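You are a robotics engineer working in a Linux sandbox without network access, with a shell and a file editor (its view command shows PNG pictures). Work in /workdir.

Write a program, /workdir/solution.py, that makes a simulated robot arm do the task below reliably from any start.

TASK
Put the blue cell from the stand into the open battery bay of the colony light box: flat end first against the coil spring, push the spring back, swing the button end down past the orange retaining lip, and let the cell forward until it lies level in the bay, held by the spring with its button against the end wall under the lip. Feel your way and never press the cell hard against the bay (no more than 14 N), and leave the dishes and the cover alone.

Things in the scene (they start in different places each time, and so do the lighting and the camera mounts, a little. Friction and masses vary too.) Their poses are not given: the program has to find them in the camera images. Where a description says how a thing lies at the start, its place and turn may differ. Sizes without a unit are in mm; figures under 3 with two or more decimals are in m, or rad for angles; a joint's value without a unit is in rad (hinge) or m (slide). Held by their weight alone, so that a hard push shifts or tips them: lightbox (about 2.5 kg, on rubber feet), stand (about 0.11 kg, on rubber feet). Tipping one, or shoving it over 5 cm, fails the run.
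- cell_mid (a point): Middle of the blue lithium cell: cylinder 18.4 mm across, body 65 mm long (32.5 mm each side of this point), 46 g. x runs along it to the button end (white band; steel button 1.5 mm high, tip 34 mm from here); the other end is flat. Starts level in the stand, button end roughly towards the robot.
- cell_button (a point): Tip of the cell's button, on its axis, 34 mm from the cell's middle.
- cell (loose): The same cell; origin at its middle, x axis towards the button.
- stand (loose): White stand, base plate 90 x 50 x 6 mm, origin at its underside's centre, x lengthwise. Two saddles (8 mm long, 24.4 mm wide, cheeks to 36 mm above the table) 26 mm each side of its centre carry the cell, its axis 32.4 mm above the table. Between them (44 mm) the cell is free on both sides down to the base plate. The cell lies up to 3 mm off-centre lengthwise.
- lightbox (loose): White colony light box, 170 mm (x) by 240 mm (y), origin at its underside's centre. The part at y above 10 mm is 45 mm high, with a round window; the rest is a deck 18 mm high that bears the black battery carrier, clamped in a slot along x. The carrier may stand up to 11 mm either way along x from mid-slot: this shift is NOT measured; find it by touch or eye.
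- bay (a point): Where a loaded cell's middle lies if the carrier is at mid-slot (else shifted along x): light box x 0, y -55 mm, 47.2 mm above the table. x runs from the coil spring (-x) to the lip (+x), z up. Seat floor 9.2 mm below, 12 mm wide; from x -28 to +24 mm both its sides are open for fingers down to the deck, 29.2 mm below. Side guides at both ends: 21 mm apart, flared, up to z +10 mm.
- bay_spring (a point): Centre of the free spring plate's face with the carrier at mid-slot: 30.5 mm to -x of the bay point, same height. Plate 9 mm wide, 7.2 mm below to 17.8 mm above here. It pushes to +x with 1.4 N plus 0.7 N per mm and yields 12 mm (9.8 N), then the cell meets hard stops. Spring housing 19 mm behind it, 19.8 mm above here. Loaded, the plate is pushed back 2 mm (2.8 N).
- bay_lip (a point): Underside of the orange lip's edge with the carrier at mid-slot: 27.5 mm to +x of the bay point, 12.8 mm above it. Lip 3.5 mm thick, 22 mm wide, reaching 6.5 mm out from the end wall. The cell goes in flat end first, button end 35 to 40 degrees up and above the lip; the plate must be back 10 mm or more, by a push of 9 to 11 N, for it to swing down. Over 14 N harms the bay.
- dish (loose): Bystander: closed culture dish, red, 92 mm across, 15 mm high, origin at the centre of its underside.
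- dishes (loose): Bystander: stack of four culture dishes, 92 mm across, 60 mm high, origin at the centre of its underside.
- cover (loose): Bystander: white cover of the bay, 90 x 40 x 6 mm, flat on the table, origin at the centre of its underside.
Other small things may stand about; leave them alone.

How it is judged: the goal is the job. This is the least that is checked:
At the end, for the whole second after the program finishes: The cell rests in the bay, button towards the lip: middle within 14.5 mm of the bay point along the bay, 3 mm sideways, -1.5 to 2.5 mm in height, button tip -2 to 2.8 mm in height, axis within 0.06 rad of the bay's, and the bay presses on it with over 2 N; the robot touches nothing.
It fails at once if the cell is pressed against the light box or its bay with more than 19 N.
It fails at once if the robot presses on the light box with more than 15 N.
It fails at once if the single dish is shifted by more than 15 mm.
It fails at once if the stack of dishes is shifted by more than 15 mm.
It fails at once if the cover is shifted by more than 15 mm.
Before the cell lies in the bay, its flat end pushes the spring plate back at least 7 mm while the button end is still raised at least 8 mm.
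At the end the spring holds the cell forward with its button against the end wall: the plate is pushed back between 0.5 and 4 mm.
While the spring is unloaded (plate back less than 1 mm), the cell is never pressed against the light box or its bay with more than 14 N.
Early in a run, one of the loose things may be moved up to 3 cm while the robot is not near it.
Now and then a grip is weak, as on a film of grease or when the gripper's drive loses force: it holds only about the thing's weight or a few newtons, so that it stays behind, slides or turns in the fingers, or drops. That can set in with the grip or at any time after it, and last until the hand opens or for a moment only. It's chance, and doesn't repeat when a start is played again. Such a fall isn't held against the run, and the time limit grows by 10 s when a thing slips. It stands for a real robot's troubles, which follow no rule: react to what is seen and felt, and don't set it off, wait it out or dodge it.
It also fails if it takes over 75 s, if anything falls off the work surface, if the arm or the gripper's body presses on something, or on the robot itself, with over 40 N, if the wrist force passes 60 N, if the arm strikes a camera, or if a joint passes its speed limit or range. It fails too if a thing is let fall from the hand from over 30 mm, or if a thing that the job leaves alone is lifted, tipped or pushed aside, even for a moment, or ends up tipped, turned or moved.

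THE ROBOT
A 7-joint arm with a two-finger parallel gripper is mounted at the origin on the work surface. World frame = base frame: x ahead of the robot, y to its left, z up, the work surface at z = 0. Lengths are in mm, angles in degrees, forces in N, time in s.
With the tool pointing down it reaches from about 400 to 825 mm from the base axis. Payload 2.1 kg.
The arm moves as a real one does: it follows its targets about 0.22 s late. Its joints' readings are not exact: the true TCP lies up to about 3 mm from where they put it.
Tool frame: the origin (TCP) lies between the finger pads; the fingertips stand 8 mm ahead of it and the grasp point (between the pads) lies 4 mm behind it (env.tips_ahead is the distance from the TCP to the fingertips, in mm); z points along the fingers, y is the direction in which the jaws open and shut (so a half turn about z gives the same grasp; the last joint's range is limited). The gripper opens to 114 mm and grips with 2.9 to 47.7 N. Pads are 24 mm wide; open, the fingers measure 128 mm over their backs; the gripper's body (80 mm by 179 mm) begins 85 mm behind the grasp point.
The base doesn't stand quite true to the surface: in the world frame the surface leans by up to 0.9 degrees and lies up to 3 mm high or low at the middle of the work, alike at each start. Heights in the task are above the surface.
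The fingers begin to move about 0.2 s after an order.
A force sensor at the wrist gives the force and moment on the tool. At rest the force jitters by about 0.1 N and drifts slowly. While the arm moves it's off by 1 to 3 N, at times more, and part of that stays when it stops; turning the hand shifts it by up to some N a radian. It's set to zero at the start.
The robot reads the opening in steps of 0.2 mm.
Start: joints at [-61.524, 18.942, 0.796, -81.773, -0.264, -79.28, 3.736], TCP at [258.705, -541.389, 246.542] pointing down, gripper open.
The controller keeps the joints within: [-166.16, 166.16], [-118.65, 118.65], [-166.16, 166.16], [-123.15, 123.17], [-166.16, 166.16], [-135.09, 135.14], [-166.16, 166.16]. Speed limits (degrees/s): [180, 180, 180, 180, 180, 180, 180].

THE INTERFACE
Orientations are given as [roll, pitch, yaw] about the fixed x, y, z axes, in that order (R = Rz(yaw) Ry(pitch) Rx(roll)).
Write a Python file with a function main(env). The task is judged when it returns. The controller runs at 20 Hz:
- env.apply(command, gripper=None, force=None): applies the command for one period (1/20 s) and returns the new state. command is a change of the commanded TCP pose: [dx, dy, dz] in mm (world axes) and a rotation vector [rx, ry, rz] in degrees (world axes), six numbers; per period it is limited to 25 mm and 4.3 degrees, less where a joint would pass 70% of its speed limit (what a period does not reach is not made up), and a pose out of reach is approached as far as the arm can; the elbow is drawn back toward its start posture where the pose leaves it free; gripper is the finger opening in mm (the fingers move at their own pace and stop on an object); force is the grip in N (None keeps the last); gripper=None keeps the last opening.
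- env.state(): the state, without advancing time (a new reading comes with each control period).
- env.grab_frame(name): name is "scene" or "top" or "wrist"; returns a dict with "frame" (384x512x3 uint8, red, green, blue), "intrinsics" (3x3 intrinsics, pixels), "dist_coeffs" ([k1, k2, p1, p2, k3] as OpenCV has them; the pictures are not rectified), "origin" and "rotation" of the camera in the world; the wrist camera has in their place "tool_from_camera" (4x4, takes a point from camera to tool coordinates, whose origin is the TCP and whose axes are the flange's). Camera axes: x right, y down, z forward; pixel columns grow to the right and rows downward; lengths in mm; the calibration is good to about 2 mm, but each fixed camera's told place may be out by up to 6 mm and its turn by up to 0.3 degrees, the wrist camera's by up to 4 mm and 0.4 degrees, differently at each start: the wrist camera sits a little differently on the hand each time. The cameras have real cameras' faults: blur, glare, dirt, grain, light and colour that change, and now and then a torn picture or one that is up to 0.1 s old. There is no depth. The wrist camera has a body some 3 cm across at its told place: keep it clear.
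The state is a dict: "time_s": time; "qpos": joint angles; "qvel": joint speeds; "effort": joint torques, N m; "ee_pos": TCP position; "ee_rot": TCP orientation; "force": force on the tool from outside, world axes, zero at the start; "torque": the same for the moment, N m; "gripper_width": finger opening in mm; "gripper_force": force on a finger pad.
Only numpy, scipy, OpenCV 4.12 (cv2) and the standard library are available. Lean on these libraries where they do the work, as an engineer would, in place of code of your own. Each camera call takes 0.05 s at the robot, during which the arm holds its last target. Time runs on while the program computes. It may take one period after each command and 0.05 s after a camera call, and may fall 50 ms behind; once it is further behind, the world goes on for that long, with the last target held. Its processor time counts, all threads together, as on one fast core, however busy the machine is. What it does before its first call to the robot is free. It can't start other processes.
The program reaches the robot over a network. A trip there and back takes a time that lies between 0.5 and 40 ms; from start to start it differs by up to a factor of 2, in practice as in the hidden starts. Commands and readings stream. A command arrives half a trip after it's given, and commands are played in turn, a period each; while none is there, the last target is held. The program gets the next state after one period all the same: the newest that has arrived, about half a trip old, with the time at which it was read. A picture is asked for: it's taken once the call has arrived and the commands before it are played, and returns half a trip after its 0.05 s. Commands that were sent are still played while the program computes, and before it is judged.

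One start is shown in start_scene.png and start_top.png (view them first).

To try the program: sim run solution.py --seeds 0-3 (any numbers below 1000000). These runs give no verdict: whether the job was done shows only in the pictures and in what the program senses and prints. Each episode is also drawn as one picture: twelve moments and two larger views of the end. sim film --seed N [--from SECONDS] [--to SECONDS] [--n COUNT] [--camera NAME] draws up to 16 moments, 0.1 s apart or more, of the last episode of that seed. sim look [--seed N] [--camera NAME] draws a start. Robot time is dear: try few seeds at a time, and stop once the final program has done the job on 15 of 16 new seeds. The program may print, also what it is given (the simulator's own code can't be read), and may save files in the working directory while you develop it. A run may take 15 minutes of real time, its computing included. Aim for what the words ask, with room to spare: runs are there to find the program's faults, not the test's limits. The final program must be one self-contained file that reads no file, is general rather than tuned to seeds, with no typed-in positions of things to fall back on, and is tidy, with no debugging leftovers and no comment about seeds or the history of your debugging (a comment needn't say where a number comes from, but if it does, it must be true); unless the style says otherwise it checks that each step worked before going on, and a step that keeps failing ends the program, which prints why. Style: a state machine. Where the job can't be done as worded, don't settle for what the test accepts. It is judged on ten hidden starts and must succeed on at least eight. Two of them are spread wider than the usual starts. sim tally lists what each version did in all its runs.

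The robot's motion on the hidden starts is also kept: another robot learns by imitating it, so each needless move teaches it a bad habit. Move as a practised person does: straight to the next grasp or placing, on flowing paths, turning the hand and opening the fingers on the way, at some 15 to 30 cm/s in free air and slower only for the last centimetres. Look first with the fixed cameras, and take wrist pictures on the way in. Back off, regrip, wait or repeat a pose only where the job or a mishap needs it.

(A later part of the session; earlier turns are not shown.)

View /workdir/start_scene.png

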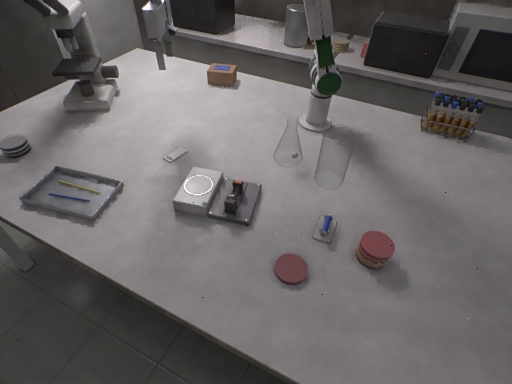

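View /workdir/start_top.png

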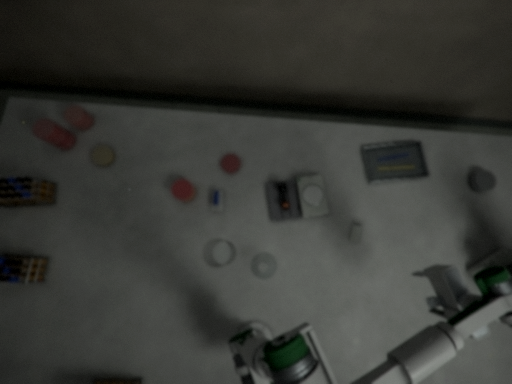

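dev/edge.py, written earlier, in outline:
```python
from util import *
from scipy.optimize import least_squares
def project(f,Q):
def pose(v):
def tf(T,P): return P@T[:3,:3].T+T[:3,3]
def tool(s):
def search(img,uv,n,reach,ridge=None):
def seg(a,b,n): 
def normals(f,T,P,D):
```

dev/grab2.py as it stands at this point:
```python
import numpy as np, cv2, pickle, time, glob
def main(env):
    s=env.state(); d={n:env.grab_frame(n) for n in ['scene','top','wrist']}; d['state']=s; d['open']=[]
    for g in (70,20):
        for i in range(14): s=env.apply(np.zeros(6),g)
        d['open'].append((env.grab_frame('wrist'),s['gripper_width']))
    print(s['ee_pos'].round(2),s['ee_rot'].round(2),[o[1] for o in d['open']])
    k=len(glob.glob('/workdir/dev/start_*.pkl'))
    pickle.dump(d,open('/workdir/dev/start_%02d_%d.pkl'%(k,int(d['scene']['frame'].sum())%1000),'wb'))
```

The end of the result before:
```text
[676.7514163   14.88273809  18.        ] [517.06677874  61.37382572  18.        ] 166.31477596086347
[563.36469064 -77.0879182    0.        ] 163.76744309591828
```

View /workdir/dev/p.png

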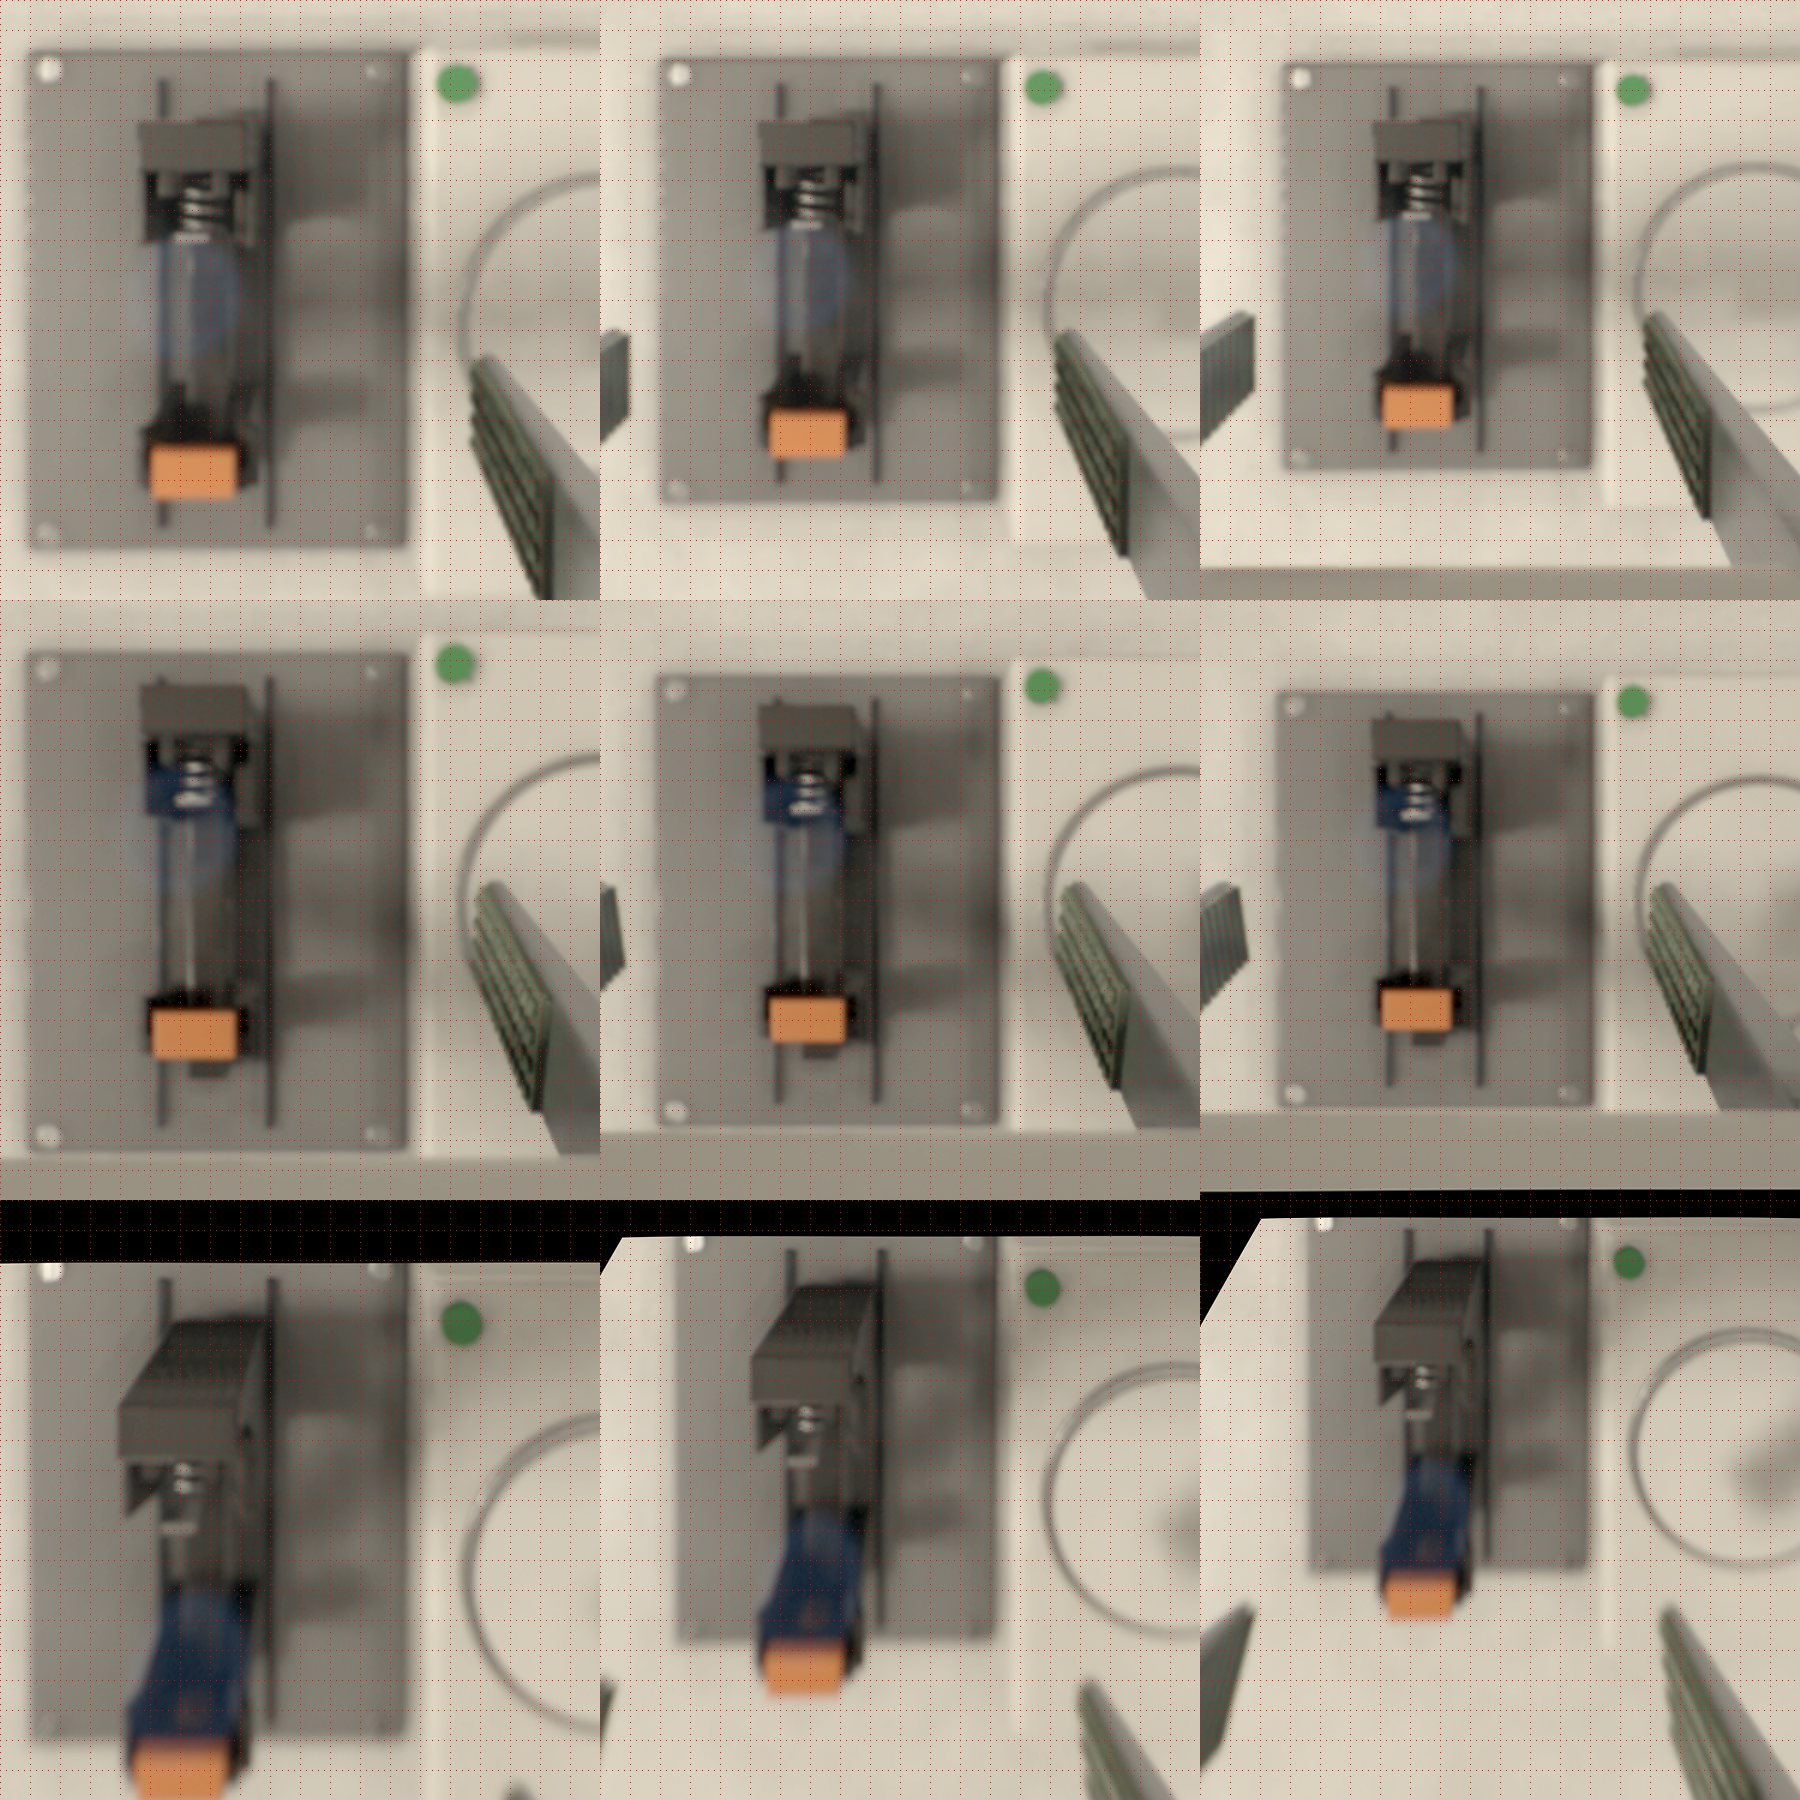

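```bash
cd /workdir/dev; cat > box1.py <<'E'
from edge import *
import sys, kin
np.set_printoptions(suppress=True,precision=2,linewidth=150)
GAM=float(sys.argv[1])
log,pics=pickle.load(open('ex1.pkl','rb')); G,V=pickle.load(open('fing.pkl','rb'))
TC=np.array(pics[0]['tool_from_camera'])@pose(V[2]+[.55,0,0,0,0,0])
g0=dict(dx=84,dy=64,zb=3,wall=9,ry=18,rz=18.5,ledx=-71,ledy=20,ledz=46,ledr=6,ringy=65,ringr=42,ringz=46,s=0,lipl=12.5,lipw=11,hx=-62,hy=15)
names=list(g0);x0=np.array([g0[k] for k in names],float)
def circ(c,r,n):
    a=np.linspace(0,-2*np.pi,n,endpoint=False);return np.c_[c[0]+r*np.cos(a),c[1]+r*np.sin(a),a*0+c[2]],np.c_[np.sin(a),-np.cos(a),a*0]
def model(x,eye):
    g=dict(zip(names,x));dx=g['dx'];y0=-55-g['dy'];S=[]
    z=lambda out:g['zb'] if out else 18
    zz=z(eye[0]>85);S.append(seg((dx,0,zz),(dx,-112,zz),16)+(0,))
    zz=z(eye[1]<-120);S.append(seg((78,y0,zz),(-78,y0,zz),22)+(0,))
    zz=z(eye[0]<-85);S.append(seg((-dx,-112,zz),(-dx,0,zz),16)+(0,))
    zz=45 if eye[1]>10 else 18;S.append(seg((-78,g['wall'],zz),(78,g['wall'],zz),22)+(0,))
    for s in(-1,1): S.append(seg((-72,-55+s*g['ry'],g['rz']),(72,-55+s*g['ry'],g['rz']),24)+(1,))
    S.append(circ((g['ledx'],g['ledy'],g['ledz']),g['ledr'],12)+(2,))
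    S.append(circ((0,g['ringy'],g['ringz']),g['ringr'],32)+(1,))
    a=27.5+g['s'];b=a+g['lipl'];w=g['lipw']
    za=60 if eye[0]<a else 63.5;zb=60 if eye[0]>b else 63.5;zl=60 if eye[1]<-66 else 63.5;zr=60 if eye[1]>-44 else 63.5
    S+=[seg((a,-63,za),(a,-47,za),6)+(3,),seg((a+2.5,-55+w,zr),(b-2.5,-55+w,zr),4)+(3,),seg((b,-47,zb),(b,-63,zb),6)+(3,),seg((b-2.5,-55-w,zl),(a+2.5,-55-w,zl),4)+(3,)]
    return np.vstack([s[0] for s in S]),np.vstack([s[1] for s in S]),np.concatenate([[s[2]]*len(s[0]) for s in S]),np.concatenate([[i]*len(s[0]) for i,s in enumerate(S)])
def fmask(f):
    m=np.zeros((384,512),np.uint8);h=f['state']['gripper_width']/2;T=inv(TC)
    for s in(-1,1):
        P=np.array([[x,s*(h+y),z] for x in(-13,13) for y,z in((-1.5,9),(8,9),(-1.5,-90),(13,-90))]);cv2.fillConvexPoly(m,cv2.convexHull(project(f,tf(T,P)).astype(np.int32)),1)
    m[315:]=1;m[:2]=1;m[:,:2]=1;m[:,-2:]=1;return cv2.dilate(m,np.ones((7,7)))
def chans(f):
    I=(f['frame'].astype(np.float32)/255)**GAM;I=cv2.GaussianBlur(I,(0,0),.8);I/=np.percentile(I[:300],70,axis=(0,1)).astype(np.float32);g=I.mean(2)
    return [g,np.log(g+.01),-(I[...,1]-(I[...,0]+I[...,2])/2)/(g+.3),-(I[...,0]-(I[...,1]+I[...,2])/2)]
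N=8;CH=[chans(f) for f in pics[:N]];MK=[fmask(f) for f in pics[:N]]
B0=pose([0,0,0,0,0,163.77]);B0[:3,3]=[563.4,-77,0];B0=B0@pose([0,-2.5,0,0,0,0])
def camT(k,X): return inv(tool(pics[k]['state'])@TC@pose(X[24+6*k:30+6*k]))@B0@pose(X[18:24])
X=np.r_[x0,np.zeros(6+6*N)];X0=X.copy();sig=np.r_[np.full(18,5.),10,10,10,2,2,2,np.tile([.7,.7,.7,.12,.12,.12],N)]
for reach in (10,6,4,3,3):
    M=[]
    for k in range(N):
        T=camT(k,X);eye=inv(T)[:3,3];P,D,C,I=model(X[:18],eye);uv,n=normals(pics[k],T,P,D);o=np.zeros(len(P));st=o.copy()
        for c in range(4):
            m=C==c;o[m],st[m]=search(CH[k][c],uv[m],n[m],reach,np.ones(m.sum(),bool) if c==1 else None)
        q=uv+o[:,None]*n;ok=(st>.05)&(MK[k][np.clip(uv[:,1].astype(int),0,383),np.clip(uv[:,0].astype(int),0,511)]==0)
        M.append((q,n,ok,eye))
    def res(X): return np.concatenate([((project(pics[k],tf(camT(k,X),model(X[:18],e)[0]))-q)*n).sum(1)*ok/.4 for k,(q,n,ok,e) in enumerate(M)])
    for _ in range(4):
        r=res(X);W=1/np.sqrt(1+(r*3/reach)**2);J=np.stack([(res(X+np.eye(len(X))[i]*1e-3)-r)/1e-3 for i in range(len(X))],1)*W[:,None]
        X-=np.linalg.solve(J.T@J+np.diag(sig**-2),J.T@(r*W)+(X-X0)/sig**2)
print(dict(zip(names,X[:18].round(2).tolist())));print(X[18:].reshape(-1,6));r=res(X).reshape(N,-1)*.4;print(np.median(np.abs(r[r!=0])))
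print(np.array([[np.median(r[k][(I==i)&M[k][2]]) if ((I==i)&M[k][2]).any() else 0 for i in range(I.max()+1)] for k in range(N)]))
ims=[draw(pics[k],project(pics[k],tf(camT(k,X),model(X[:18],M[k][3])[0])),M[k][0][M[k][2]],2) for k in (2,4,6,7)]
cv2.imwrite('p.png',np.vstack([np.hstack(ims[:2]),np.hstack(ims[2:])]))
E
python3 box1.py 1; python3 box1.py 2.2
```

View /workdir/dev/p.png

```text
{'dx': 84.39, 'dy': 64.19, 'zb': -3.45, 'wall': 9.84, 'ry': 17.69, 'rz': 19.49, 'ledx': -71.77, 'ledy': 19.93, 'ledz': 48.01, 'ledr': 5.23, 'ringy': 66.12, 'ringr': 44.25, 'ringz': 47.84, 's': 3.23, 'lipl': 12.33, 'lipw': 11.09, 'hx': -62.0, 'hy': 15.0}
[[ 1.55  0.1  -2.18 -0.41  0.36 -0.04]
 [-1.61 -3.72  1.63  0.69 -0.31  0.1 ]
 [ 0.78  0.4   0.49 -0.14 -0.03 -0.03]
 [ 0.84  0.11  0.4  -0.22 -0.04 -0.02]
 [ 0.31  0.71 -0.42 -0.12  0.05 -0.1 ]
 [ 0.55  0.87 -0.95 -0.08  0.03 -0.07]
 [ 0.7   0.84 -0.14 -0.03  0.03 -0.03]
 [-0.38  0.26  0.17 -0.18  0.08 -0.02]
 [ 0.69  2.23  0.45  0.08 -0.05  0.01]]
0.22670220972551397
[[-0.1   0.   -0.16  0.    0.   -0.09  0.   -0.57  0.69  0.   -1.13  0.  ]
 [ 0.08 -0.07  0.03 -0.05 -0.26 -0.08  0.21 -0.19 -0.16  0.16 -0.11 -1.02]
 [ 0.12  0.02 -0.11  0.14 -0.45 -0.12 -0.09 -0.19  0.09  0.26 -0.09 -1.27]
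 [ 0.19  0.09  0.    0.06 -0.04  0.12 -0.67  0.07  1.24  0.12 -0.1  -0.83]
 [ 0.14  0.14  0.    0.2   0.02  0.07 -1.06  0.15  0.    0.48 -0.25 -1.16]
 [ 0.   -0.16  0.06  0.06 -0.51 -0.07  0.14  0.1  -1.26  0.59  0.19 -1.46]
 [ 0.02 -0.01 -0.11 -0.07  0.29 -0.86  0.57 -0.12  0.19 -1.17  0.1   0.12]
 [-0.04 -1.1   0.07 -0.33 -0.22  0.17 -0.33 -0.66 -1.    0.    0.31 -2.94]]
{'dx': 84.23, 'dy': 64.16, 'zb': -25.83, 'wall': 12.78, 'ry': 17.83, 'rz': 17.44, 'ledx': -71.97, 'ledy': 19.84, 'ledz': 45.13, 'ledr': 5.75, 'ringy': 66.31, 'ringr': 44.15, 'ringz': 44.77, 's': 3.67, 'lipl': 10.8, 'lipw': 10.55, 'hx': -62.0, 'hy': 15.0}
[[ 1.44  0.12  0.34  0.12  0.5  -0.15]
 [-0.69 -3.44  2.58  0.7  -0.11  0.16]
 [ 0.23  0.4   0.31 -0.15  0.04  0.01]
 [ 0.33  0.35  0.29 -0.2   0.    0.08]
 [-0.3   0.35 -0.26 -0.19  0.08 -0.18]
 [-0.19  0.78 -1.41 -0.11  0.14 -0.14]
 [ 0.51  0.84 -0.35  0.    0.03  0.07]
 [-0.19  0.29 -0.3  -0.19  0.02 -0.01]
 [ 1.3   0.86 -0.66 -0.13 -0.15 -0.06]]
0.25371031584809767
[[-0.18 -0.11 -0.16  0.    0.   -1.9   0.   -1.36  1.35  0.   -1.03  0.  ]
 [ 0.06 -0.01 -0.04  0.19 -0.34  0.04  0.35 -0.27 -0.02 -0.26  0.06  0.06]
 [ 0.22 -0.02 -0.06  0.02 -0.3   0.15  0.24 -0.29  0.06 -0.02  0.   -0.12]
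 [ 0.66  0.1   0.   -1.09  0.46  0.19 -0.1   0.33  1.19 -0.    0.04  0.04]
 [-0.02  0.09  0.   -2.05  0.37  0.27 -0.79  0.45  2.35  0.14  0.02 -0.04]
 [ 0.   -0.08  0.09  0.08 -0.5  -0.03  0.41 -0.03 -1.3   0.02  0.07 -0.22]
 [ 0.1  -0.25 -0.13  2.72 -0.48 -0.96  0.2  -0.22  0.12  0.22  0.08  0.44]
 [ 0.01 -0.19  0.15  0.07  0.02 -0.62 -0.    0.45 -0.62  2.24 -0.3  -0.21]]
```

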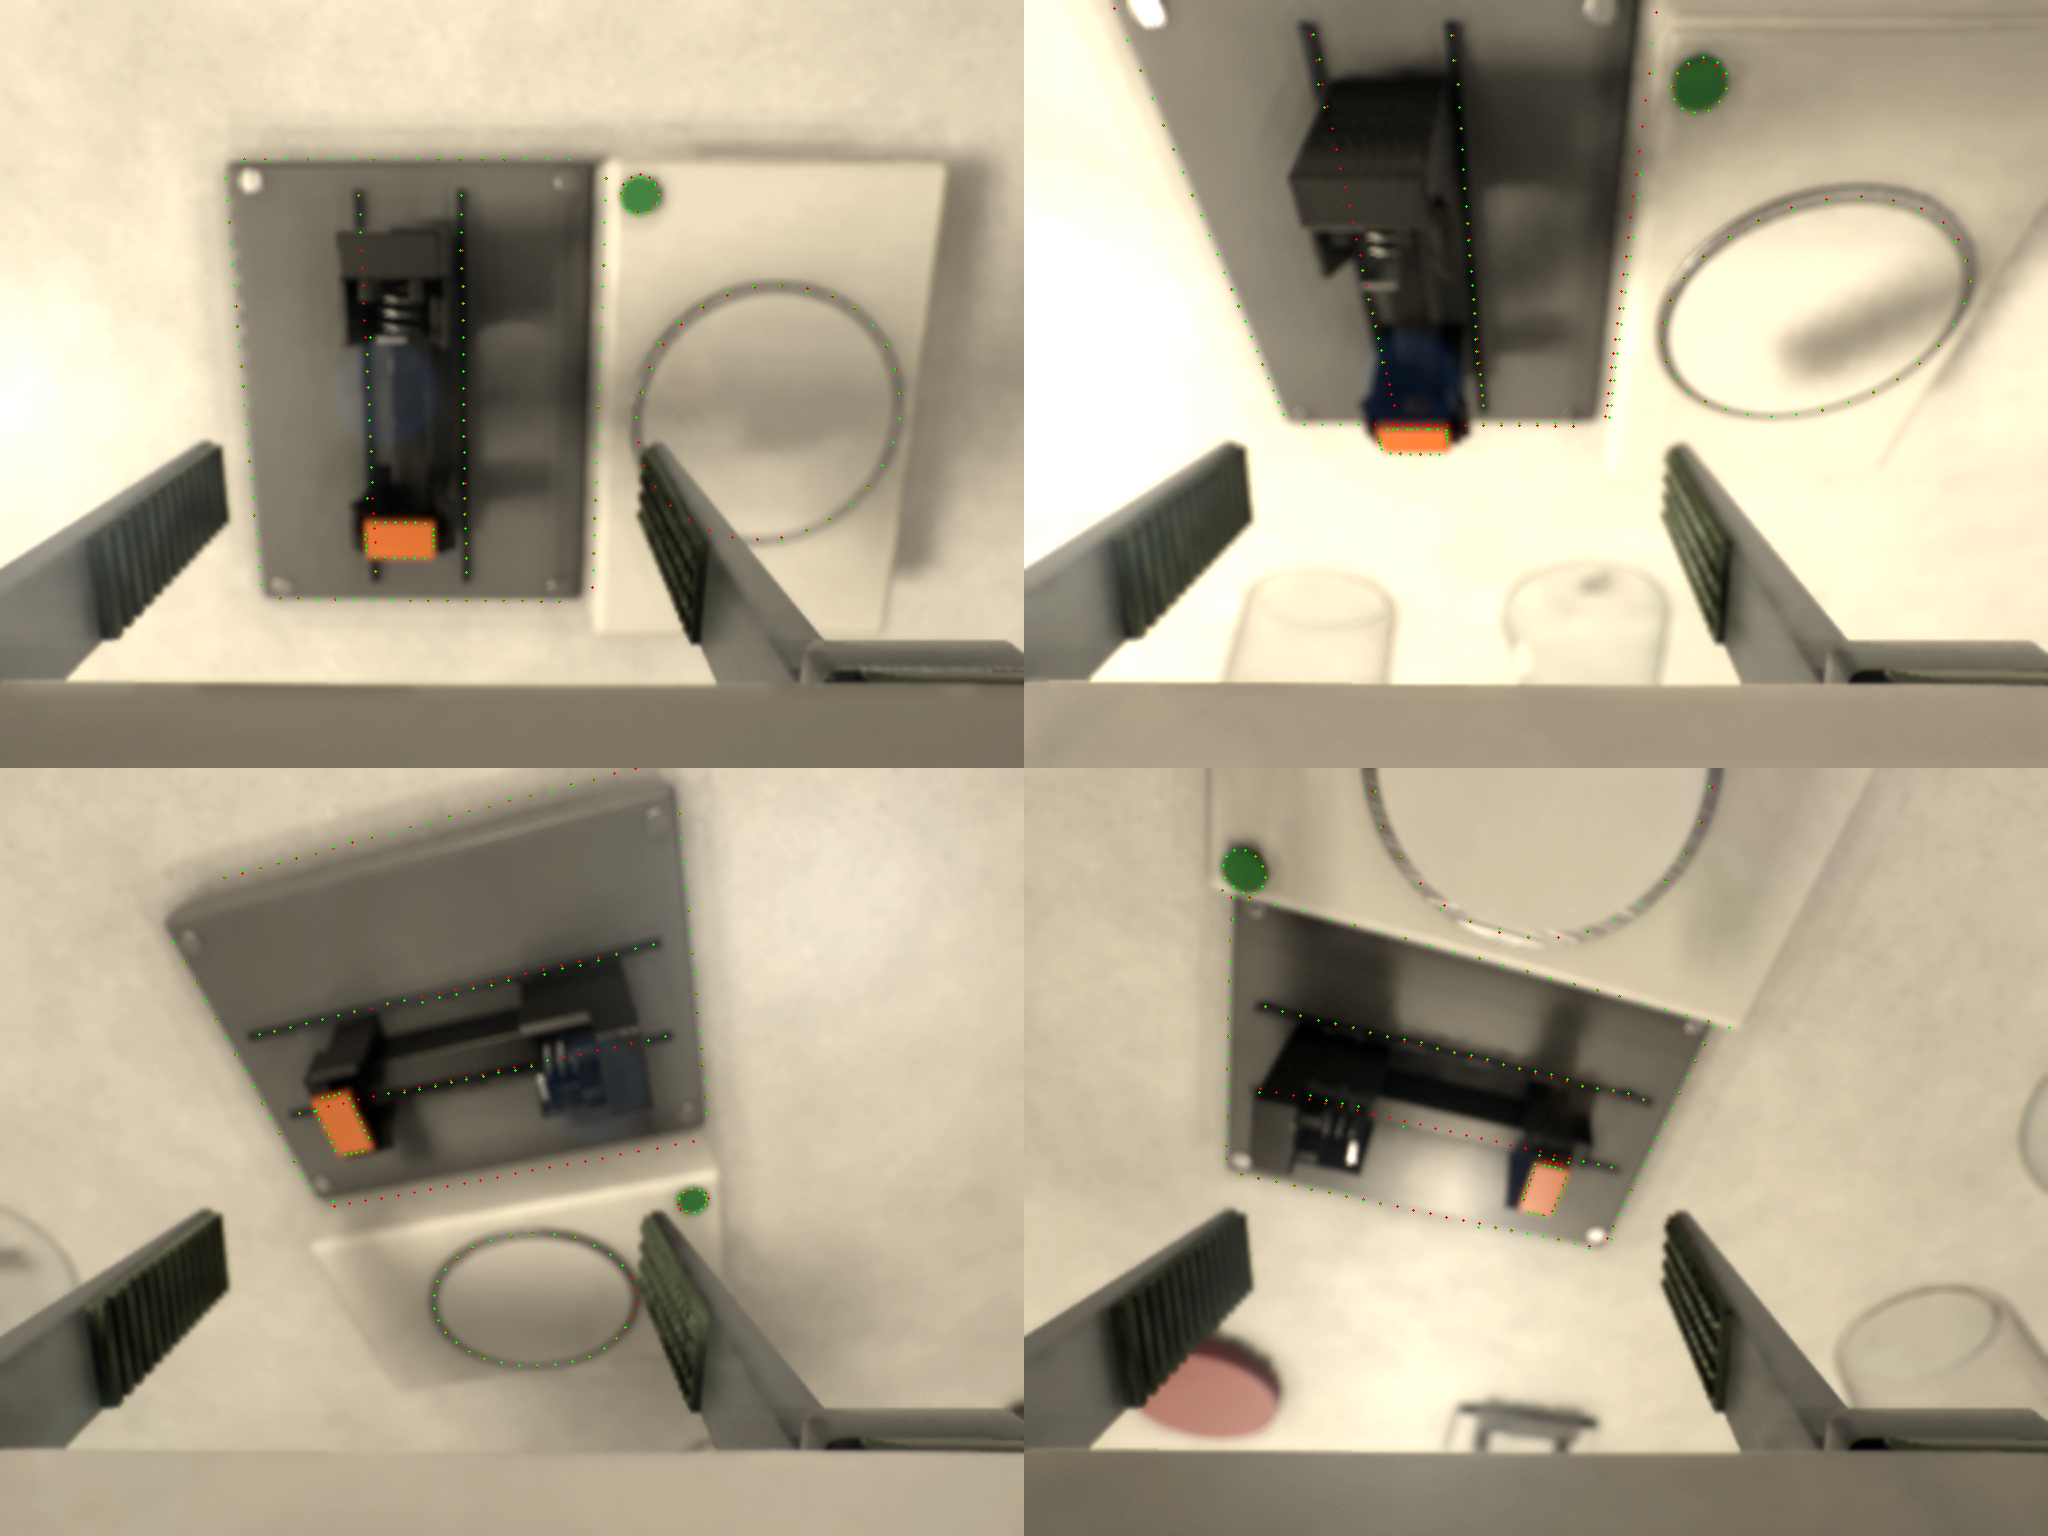

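```bash
cd /workdir/dev; cat > part1.py <<'E'
"""Load the blue cell into the spring bay of the colony light box.

The fixed cameras find the cell and the box roughly. The wrist camera, whose
mount is first calibrated on the outline of the fingers, measures them closely.
The spring and the seat are then found by touch. Units: mm, degrees, N, s.
"""
from collections import deque, namedtuple

import cv2
import numpy as np
from scipy.interpolate import BPoly
from scipy.optimize import least_squares
from scipy.spatial.transform import Rotation

cv2.setNumThreads(1)
inv = np.linalg.inv
norm = np.linalg.norm

# Cell frame: origin at its middle, x towards the button.
CELL_R = 9.2
CELL_HALF = 32.5
BAND_X = 27.5                 # where the blue sleeve gives way to the white band
STAND_HEIGHT = 32.4

# Bay frame: origin at a loaded cell's middle, x from the spring to the lip.
BAY_IN_BOX = np.array([0.0, -55.0, 47.2])
PLATE_X = -30.5
LIP_X, LIP_LENGTH, LIP_HALF_WIDTH, LIP_TOP = 27.5, 12.3, 11.3, 16.3
SPRING_PRELOAD, SPRING_RATE = 1.4, 0.7

# Outline of the open hand in the wrist picture, tool frame: (finger, from, to,
# samples). For a finger (-1 or 1), y counts outwards from its pad's face.
HAND_OUTLINE = (
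    (-1, (12.28, 9.09, -55.0), (12.16, 6.54, 4.04), 14),
    (-1, (7.99, -0.10, 5.63), (-8.01, -0.05, 5.74), 10),
    (-1, (-10.64, -0.09, 3.01), (-10.69, 0.02, -45.99), 16),
    (-1, (-11.03, 2.75, -52.01), (-10.93, 2.61, -58.01), 4),
    (-1, (12.13, 5.09, 7.63), (11.86, 3.41, 7.0), 2),
    (1, (-12.07, 3.06, -58.02), (-11.86, 2.96, -52.04), 4),
    (1, (-8.87, -0.27, -46.0), (-8.63, -0.33, 2.99), 14),
    (1, (-8.0, -0.19, 4.29), (8.0, -0.16, 4.33), 10),
    (1, (11.65, 6.69, 4.0), (11.82, 10.12, -75.07), 14),
    (1, (11.93, 4.06, 7.87), (11.75, 6.0, 8.15), 2),
    (0, (36.64, -1.21, -126.91), (37.52, 30.74, -128.08), 12),
)


# ---------------------------------------------------------------- geometry

def frame(position=(0, 0, 0), rpy=(0, 0, 0)):
    T = np.eye(4)
    T[:3, :3] = Rotation.from_euler("xyz", rpy, degrees=True).as_matrix()
    T[:3, 3] = position
    return T


def apply(T, points):
    return np.asarray(points, float) @ T[:3, :3].T + T[:3, 3]


def heading(T):
    return np.degrees(np.arctan2(T[1, 0], T[0, 0]))


def elevation(T):
    """How far the frame's x axis points up."""
    return np.degrees(np.arcsin(T[2, 0]))


def wrap(angle):
    return (angle + 180.0) % 360.0 - 180.0


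# ------------------------------------------------------------------ vision

class View:
    """A white-balanced picture with its camera's model and pose."""

    def __init__(self, shot, pose=None):
        self.pose = frame(shot["origin"], shot["rotation"]) if pose is None else pose
        self.K = np.array(shot["intrinsics"], float)
        self.dist = np.array(shot["dist_coeffs"], float)
        rgb = cv2.GaussianBlur(shot["frame"].astype(np.float32), (0, 0), 0.8)
        white = np.percentile(rgb[60:320:6, ::6], 70, axis=(0, 1))
        r, g, b = cv2.split(rgb / np.maximum(white, 1).astype(np.float32))
        grey = (r + g + b) / 3
        self.channels = {
            "grey": grey,
            "line": np.log(grey + 0.05),
            "blue": (b - np.maximum(r, g)) / (grey + 0.25),
            "green": (g - (r + b) / 2) / (grey + 0.3),
            "orange": r - (g + b) / 2,
        }
        self.hidden = np.ones(grey.shape, np.uint8)
        self.hidden[5:-5, 5:-5] = 0

    def project(self, points):
        local = apply(inv(self.pose), points)
        uv, _ = cv2.projectPoints(local.reshape(-1, 3), np.zeros(3), np.zeros(3), self.K, self.dist)
        return uv.reshape(local.shape[:-1] + (2,))

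    def on_level(self, pixels, height):
        """Where the rays through some pixels meet a level plane."""
        flat = cv2.undistortPoints(np.array(pixels, float).reshape(-1, 1, 2), self.K, self.dist)[:, 0]
        rays = np.c_[flat, np.ones(len(flat))] @ self.pose[:3, :3].T
        return self.pose[:3, 3] + rays * (height - self.pose[2, 3]) / rays[:, 2:]

    def sample(self, channel, pixels):
        return cv2.remap(self.channels[channel], pixels.astype(np.float32), None,
                         cv2.INTER_CUBIC, borderMode=cv2.BORDER_REPLICATE)

    def sees(self, pixels):
        u, v = np.clip(pixels, 0, np.array(self.hidden.shape[::-1]) - 1).astype(int).T
        return self.hidden[v, u] == 0

    def hide(self, corners):
        """Disregard what lies behind a convex body."""
        hull = cv2.convexHull(self.project(corners).astype(np.int32))
        cv2.fillConvexPoly(self.hidden, hull, 1)
        cv2.polylines(self.hidden, [hull], True, 1, 5)

    def blobs(self, channel, level):
        """Pixel lists of the patches in which a channel exceeds a level."""
        mask = (self.channels[channel] > level) & (self.hidden == 0)
        count, labels, stats, _ = cv2.connectedComponentsWithStats(mask.astype(np.uint8))
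        return [np.argwhere(labels[y:y + h, x:x + w] == k)[:, ::-1] + (x, y)
                for k, (x, y, w, h, area) in enumerate(stats) if k and area >= 6]


# A run of sample points along an edge. Seen from the camera, the channel is
# higher on the left of the run for sign 1 and lower for sign -1; the channel
# "line" stands for a thin dark line.
Edge = namedtuple("Edge", "points channel sign")
Fit = namedtuple("Fit", "x support")


def line(a, b, count, channel="grey", sign=1):
    return Edge(np.linspace(a, b, count), channel, sign)


def circle(centre, radius, count, channel, sign=1):
    a = np.linspace(0, -2 * np.pi, count, endpoint=False)
    return Edge(centre + radius * np.c_[np.cos(a), np.sin(a), 0 * a], channel, sign)


def trace(view, edge, pixels, reach):
    """Search across an edge's expected course; returns hits, normals, validity."""
    along = np.gradient(pixels, axis=0)
    along /= np.maximum(norm(along, axis=1, keepdims=True), 1e-9)
    normal = np.c_[along[:, 1], -along[:, 0]]
    steps = np.arange(-reach - 2, reach + 2.01, 0.5)
    across = pixels[:, None] + steps[:, None] * normal[:, None]
    profile = sum(view.sample(edge.channel, across + k * along[:, None]) for k in (-1.5, 0, 1.5)) / 3
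    if edge.channel == "line":
        response = (profile[:, 8:] + profile[:, :-8]) / 2 - profile[:, 4:-4]
    else:
        response = edge.sign * (profile[:, 6:-2] - profile[:, 2:-6])
    peak = response[:, 1:-1].argmax(axis=1) + 1
    a, b, c = (response[np.arange(len(peak)), peak + k] for k in (-1, 0, 1))
    shift = steps[4:-4][peak] + 0.25 * np.clip((a - c) / np.minimum(a - 2 * b + c, -1e-9), -1, 1)
    hits = pixels + shift[:, None] * normal
    return hits, normal, (b >= np.maximum(a, c)) & (b > 0.03) & view.sees(pixels) & view.sees(hits)


def fit_edges(view, edges, place, start, spread, reaches):
    """Fit a model's edges to a picture.

    place(x) gives the sample points of all edges for the parameters x, which
    are drawn towards start with the standard deviations in spread. The support
    of the result is, per edge, the share of its visible samples that agree.
    """
    cuts = np.cumsum([len(e.points) for e in edges])[:-1]
    x = start = np.array(start, float)
    for reach in reaches:
        expected = np.split(view.project(place(x)), cuts)
        traced = [trace(view, e, p, reach) for e, p in zip(edges, expected)]
        hits, normals, valid = (np.concatenate(part) for part in zip(*traced))

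        def misses(x):
            return ((view.project(place(x)) - hits) * normals).sum(axis=1) * valid

        def residuals(x):
            miss = misses(x)
            return np.r_[miss / np.sqrt(1 + (2.5 * miss / reach) ** 2) / 0.7, (x - start) / spread]

        x = least_squares(residuals, x, x_scale=spread, xtol=1e-3, ftol=1e-3, max_nfev=8).x
    agree = np.split(valid & (np.abs(misses(x)) < 1.2), cuts)
    return Fit(x, np.array([a.sum() / max(view.sees(p).sum(), 1) for a, p in zip(agree, expected)]))


def fit_mount(shot, opening):
    """The wrist camera's pose in the tool frame, from the outline of the open hand."""
    told = np.array(shot["tool_from_camera"], float)
    edges = []
    for finger, a, b, count in HAND_OUTLINE:
        ends = np.array([a, b])
        if finger:
            ends[:, 1] = finger * (ends[:, 1] + opening / 2)
        edges.append(line(*ends, count))
    local = apply(inv(told), np.vstack([e.points for e in edges]))
    fit = fit_edges(View(shot, np.eye(4)), edges, lambda x: apply(inv(frame(x[:3], x[3:])), local),
                    np.zeros(6), [1.5] * 3 + [0.15] * 3, (14, 7, 3, 2))
    if fit.support[[1, 2, 6, 7]].min() < 0.6:
        return None
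    return told @ frame(fit.x[:3], fit.x[3:])


def box_edges(eye):
    """Edges of the box and (the last four) of the lip, bay frame, carrier at mid-slot."""
    def rim(seen_from_outside):
        return -45.0 if seen_from_outside else -29.2

    front, side, back = rim(eye[0] > 85), rim(eye[1] < -65), rim(eye[0] < -85)
    wall = -2.2 if eye[1] > 65 else -29.2
    a, b, w = LIP_X, LIP_X + LIP_LENGTH, LIP_HALF_WIDTH
    return [
        line((84.4, 55, front), (84.4, -57, front), 20),
        line((78, -64.2, side), (-78, -64.2, side), 20),
        line((-84.4, -57, back), (-84.4, 55, back), 14),
        line((-78, 64.6, wall), (78, 64.6, wall), 14),
        line((-72, 17.7, -27.7), (72, 17.7, -27.7), 16, "line"),
        line((-72, -17.7, -27.7), (72, -17.7, -27.7), 16, "line"),
        circle((-71.8, 74.9, 0.8), 5.3, 12, "green", -1),
        circle((0, 121.1, 0.6), 44.2, 32, "line"),
        line((a, -8, LIP_TOP), (a, 8, LIP_TOP), 6, "orange", -1),
        line((a + 3, w, LIP_TOP), (b - 3, w, LIP_TOP), 6, "orange", -1),
        line((b, 8, LIP_TOP), (b, -8, LIP_TOP), 6, "orange", -1),
        line((b - 3, -w, LIP_TOP), (a + 3, -w, LIP_TOP), 6, "orange", -1),
    ]


def fit_bay(view, bay, shift, spread, reaches):
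    """Refine the bay's pose and the carrier's shift along its slot."""
    edges = box_edges(apply(inv(bay), view.pose[:3, 3]) + (shift, 0, 0))
    box = np.vstack([e.points for e in edges[:-4]])
    lip = np.vstack([e.points for e in edges[-4:]])

    def place(x):
        return apply(bay @ frame(x[:3], x[3:6]), np.vstack([box - (x[6], x[7], 0), lip]))

    fit = fit_edges(view, edges, place, [0] * 6 + [shift, 0], spread, reaches)
    return bay @ frame(fit.x[:3], fit.x[3:6]), fit.x[6], fit.support


def find_lips(view):
    """Middles of the orange patches of about the lip's size."""
    found = []
    for blob in view.blobs("orange", 0.16):
        strength = view.channels["orange"][blob[:, 1], blob[:, 0]]
        spot = view.on_level(blob[strength > strength.max() / 2], BAY_IN_BOX[2] + LIP_TOP)
        if 2.5 < np.sqrt(spot.var(axis=0).sum()) < 14:
            found.append(spot.mean(axis=0))
    return found


def within_reach(point):
    return 330 < norm(point[:2]) < 850 and point[0] > 0


def find_bay(views):
    """Rough pose of the bay and the carrier's shift: a lip that stands on a dark deck."""
    grid = np.stack(np.meshgrid(np.arange(-108, 109, 8.0), np.arange(-88, 89, 8.0)), -1).reshape(-1, 2)
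    deck = (np.abs(grid) < (85, 65)).all(axis=1)
    carrier = (np.abs(grid - (-10, 0)) < (55, 15)).all(axis=1)
    pattern = -1.0 * deck - 0.4 * carrier
    pattern = (pattern - pattern.mean()) / pattern.std()
    grid = np.c_[grid, np.full(len(grid), -29.2)]
    lip = np.array([LIP_X + LIP_LENGTH / 2, 0, LIP_TOP])
    trials = [(yaw, shift) for yaw in range(0, 360, 6) for shift in (-8, 0, 8)]
    turns = [frame(rpy=(0, 0, yaw)) for yaw, _ in trials]
    offsets = np.array([apply(T, grid - lip - (shift, 0, 0)) for T, (_, shift) in zip(turns, trials)])
    cells = np.round(offsets[..., :2] / 6).astype(int) + 32
    ground = np.stack(np.meshgrid(*[np.arange(-32, 33) * 6.0] * 2, [offsets[0, 0, 2]], indexing="ij"), -1)[:, :, 0]

    for view in views:
        best, best_score = None, 0.6
        for spot in filter(within_reach, find_lips(view)):
            grey = np.minimum(view.sample("grey", view.project(spot + ground)), 1)[cells[..., 0], cells[..., 1]]
            scores = grey @ pattern / len(pattern) / (grey.std(axis=1) + 0.02)
            k = scores.argmax()
            if scores[k] > best_score:
                best_score = scores[k]
                best = frame(spot) @ turns[k] @ frame(-lip), trials[k][1]
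        if best:
            return fit_bay(view, *best, [3, 3, 0.1, 0.01, 0.01, 5, 6, 3], (4, 2.5))[:2]
    return None


def cell_edges(eye):
    """Outline of the blue sleeve, cell frame: both flanks, the flat end, the band."""
    facing = np.arctan2(eye[2], eye[1])
    half = np.arccos(CELL_R / norm(eye[1:]))

    def skin(x, angle):
        return np.c_[np.broadcast_arrays(x, CELL_R * np.cos(angle), CELL_R * np.sin(angle))]

    length = np.linspace(-CELL_HALF + 3, BAND_X - 3, 24)
    arc = np.linspace(0.85, -0.85, 10) + facing
    return [Edge(skin(length, facing - half), "blue", -1),
            Edge(skin(length[::-1], facing + half), "blue", -1),
            Edge(skin(-CELL_HALF, arc), "blue", -1),
            Edge(skin(BAND_X, arc[::-1]), "blue", -1)]


def fit_cell(view, cell, spread, reaches):
    """Refine the cell's pose; spread is for x, y, z, pitch and yaw in its own frame."""
    edges = cell_edges(apply(inv(cell), view.pose[:3, 3]))
    points = np.vstack([e.points for e in edges])

    def moved(x):
        return cell @ frame(x[:3], (0, x[3], x[4]))

    fit = fit_edges(view, edges, lambda x: apply(moved(x), points), np.zeros(5), spread, reaches)
    return moved(fit.x), fit.support


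def find_cells(view, height):
    """Poses of the blue patches that could be the cell lying level at a height, best first.

    Which end is the button is left open: x points to the side of the robot.
    """
    found = []
    for blob in view.blobs("blue", 0.12):
        strength = view.channels["blue"][blob[:, 1], blob[:, 0]]
        core = blob[strength > 0.4 * np.percentile(strength, 90)]
        if len(core) < 6:
            continue
        spot = view.on_level(core, height + CELL_R / 2)[:, :2]
        variances, axes = np.linalg.eigh(np.cov(spot.T))
        width, length = np.sqrt(12 * np.abs(variances))
        if 30 < length < 85 and 8 < width < 36:
            middle = spot.mean(axis=0)
            axis = axes[:, 1] * (-1 if axes[:, 1] @ middle > 0 else 1)
            pose = frame((*middle, height), (0, 0, np.degrees(np.arctan2(axis[1], axis[0]))))
            found.append((strength.mean(), pose @ frame(((CELL_HALF - BAND_X) / 2, 0, 0))))
    return [pose for _, pose in sorted(found, key=lambda f: -f[0]) if within_reach(pose[:3, 3])]
E
cat > t1.py <<'E'
import pickle,glob,time
from part1 import *
np.set_printoptions(suppress=True,precision=1,linewidth=170)
G,V=pickle.load(open('fing.pkl','rb'))
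for k,p in enumerate(sorted(glob.glob('start_*.pkl'))):
    d=pickle.load(open(p,'rb'));t=time.time()
    m=fit_mount(d['wrist'],113.56);t1=time.time()
    vs=[View(d['scene']),View(d['top'])];t2=time.time()
    b=[find_bay([v]) for v in vs];t3=time.time()
    print(k,None if m is None else (inv(d['wrist']['tool_from_camera'])@m)[:3,3]-V[k,:3],[None if x is None else np.r_[x[0][:2,3],heading(x[0])%360,x[1]] for x in b],[[np.r_[c[:2,3],heading(c)%360] for c in find_cells(v,32.4)] for v in vs],np.diff([t,t1,t2,t3,time.time()])*1000)
E
python3 t1.py | sed 's/array//g'
```

```text
0 [ 0.6 -0.  -0. ] [([577.8, -72.5, 160.2,   8.3]), ([592.5, -71.2, 160.6,   2.2])] [[([555.5, 255.1, 182.5])], [([569.6, 256.1, 181.2])]] [45.2 12.2 57.6 10.9]
1 [ 0.5 -0.  -0. ] [([632.2, -35.3, 197.6,  -3.2]), ([616.1, -29.7, 197.9,  -0.1])] [[([601.5, 236.7, 182.3])], [([596.2, 245. , 183.9])]] [31.3 12.2 64.8  6.1]
2 [ 0.5 -0.  -0. ] [([564.2, -22.8, 163.6,   2. ]), ([570.7, -30.2, 164. ,  -2.9])] [[([554.5, 258.4, 167.7])], [([562.4, 252.4, 166.9])]] [26.9  7.4 55.3  4.5]
3 [ 0.5 -0.  -0. ] [([ 547.9, -145.3,  183.2,   -8.7]), ([ 539.3, -151.5,  183.9,   -5.8])] [[([536.4, 168.7, 192.6])], [([534.4, 163.5, 193.9])]] [23.1  6.9 61.9  4.9]
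4 [0.5 0.1 0.1] [None, ([510.8, -86.6, 162.4,  -1.6])] [[([404.1, 233.3, 200. ])], [([409.7, 233.7, 200.7])]] [26.4  5.9 40.   4.8]
5 [ 0.7  1.2 -1.1] [([572.2, -75.3, 171.3,  -8.1]), ([565.6, -72.4, 171.3,  -6.3])] [[([476.9, 176.6, 154.4])], [([475.7, 174.8, 154.5])]] [26.2  8.  58.4  5.2]
6 [ 0.5 -0.  -0.1] [None, ([482.9, -15.7, 191.2,   4.2])] [[([475.6, 221. , 158.1])], [([470.2, 216.4, 158.3])]] [22.1  6.1 44.8 14.1]
7 [ 0.4 -0.1 -0.1] [([552.2, -46.4, 168.8,  -4.5]), ([557. , -51.2, 169.6,  -9.5])] [[([526.5, 151.8, 197.2])], [([528.3, 147.3, 196.5])]] [27.2  8.1 58.1  6.8]
8 [0.5 0.  0. ] [([ 447.4, -139.7,  191.1,    4.2]), ([ 450.3, -143. ,  191.2,    3.8])] [[([431.7, 210.3, 153.5])], [([440.1, 204.6, 154. ])]] [25.4  7.8 54.4  8. ]
9 [ 0.5 -0.  -0. ] [None, ([510. , -88.1, 174.5,   8.4])] [[([492.9, 238. , 189.7])], [([488.4, 235. , 194.9])]] [25.9  7.2 47.5  5.2]
10 [ 0.2 -0.  -0.1] [None, ([ 601.9, -161.5,  161.1,   -2.7])] [[([625.8,  84.7, 204.5])], [([623.2,  89.9, 205.7])]] [27.1  7.  41.5 12.3]
11 [0.4 0.  0. ] [([586.6,   1.8, 170. ,  -8.2]), ([587.4,   3.5, 170.4,  -4.8])] [[([540.7, 262.8, 201.5])], [([549.3, 266.6, 203.3])]] [25.9  6.3 58.6  5.9]
12 [0.7 0.  0. ] [([459. ,  29.9, 166.8,  -3.3]), ([455.3,  29.6, 167.6,  -9.1])] [[([402. , 284.7, 201.3])], [([395.6, 289.5, 202.6])]] [29.1  7.7 57.7  6.3]
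13 [0.4 0.  0. ] [([ 625.2, -200.5,  165.4,    1.7]), ([ 615.6, -204.8,  165.9,    4.1])] [[([495.6, 142. , 177.1])], [([495.2, 133.6, 175.1])]] [25.8  8.  58.3  5.5]
14 [ 0.3 -0.1 -0. ] [([ 563.1, -188.6,  173.9,    2.6]), ([ 553.6, -205. ,  174.1,   -3.2])] [[([466.8, 144.9, 154.5])], [([456.7, 131.9, 152.8])]] [25.1  6.2 63.5  7.2]
15 [ 0.6 -0.  -0. ] [([ 632.7, -112.1,  161.6,    0.8]), ([ 633.6, -112.5,  163.6,   -8. ])] [[([524.2, 165.6, 176.5])], [([522.5, 167. , 176. ])]] [24.9  7.1 56.3  4.3]
16 [0.9 0.  0.1] [([655.3, -40.7, 194.4,   2. ]), ([654.1, -39.4, 194.5,  -1. ])] [[([606. , 291.1, 178.7])], [([606.1, 294.7, 179.1])]] [24.7  6.2 59.6  4.3]
17 [ 0.4 -0.  -0.1] [([ 660.8, -162.4,  174.3,   -5.2]), ([ 650.8, -157.7,  174.6,  -10.3])] [[([572.3, 157.2, 192.8])], [([562.9, 161.7, 194.2])]] [25.   7.1 59.9  4.1]
18 [ 0.9  0.5 -0.5] [None, ([537.8, -90.2, 163.5,   4.6])] [[([515.6, 192.3, 178.9])], [([512.3, 187.9, 178. ])]] [27.8  6.5 42.9  6.7]
19 [ 0.  -0.  -0.1] [([488.2, -12.2, 163.4,   3.1]), ([498.1,  -7.1, 163.5,  -1.6])] [[([460. , 258.5, 204.1])], [([469.4, 266.6, 207.7])]] [27.6  7.3 58.3  5.2]
20 [ 0.5 -0.  -0.1] [([556.8, -30.1, 181. ,  -0.5]), ([550.7, -33.1, 180.7,   2.4])] [[([496.5, 221.9, 188.5])], [([496.2, 221.5, 192.1])]] [32.6  8.1 78.   5. ]
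21 [ 0.8  0.3 -0. ] [([571.3, -34.2, 162.5,  -3.9]), ([572.3, -29.1, 163.1,  -0.9])] [[([538.2, 241.9, 168.7])], [([547. , 245.2, 169.7])]] [26.3  8.  60.4  4.9]
22 [0.2 0.1 0. ] [([523.9, -95.5, 185.8,  -3.4]), ([ 526.7, -103.1,  186.5,   -7.6])] [[([548.7, 262. , 154.8])], [([552. , 253.2, 155.3])]] [27.   6.6 65.6  6. ]
23 [ 0.7 -0.1 -0.1] [([615.5,  10.9, 164.2,   3.4]), ([621.3,   1.2, 166.6,  -8.5])] [[([585.6, 254.9, 191.8])], [([590.1, 248.4, 192.3])]] [27.   7.  66.8  6. ]
```

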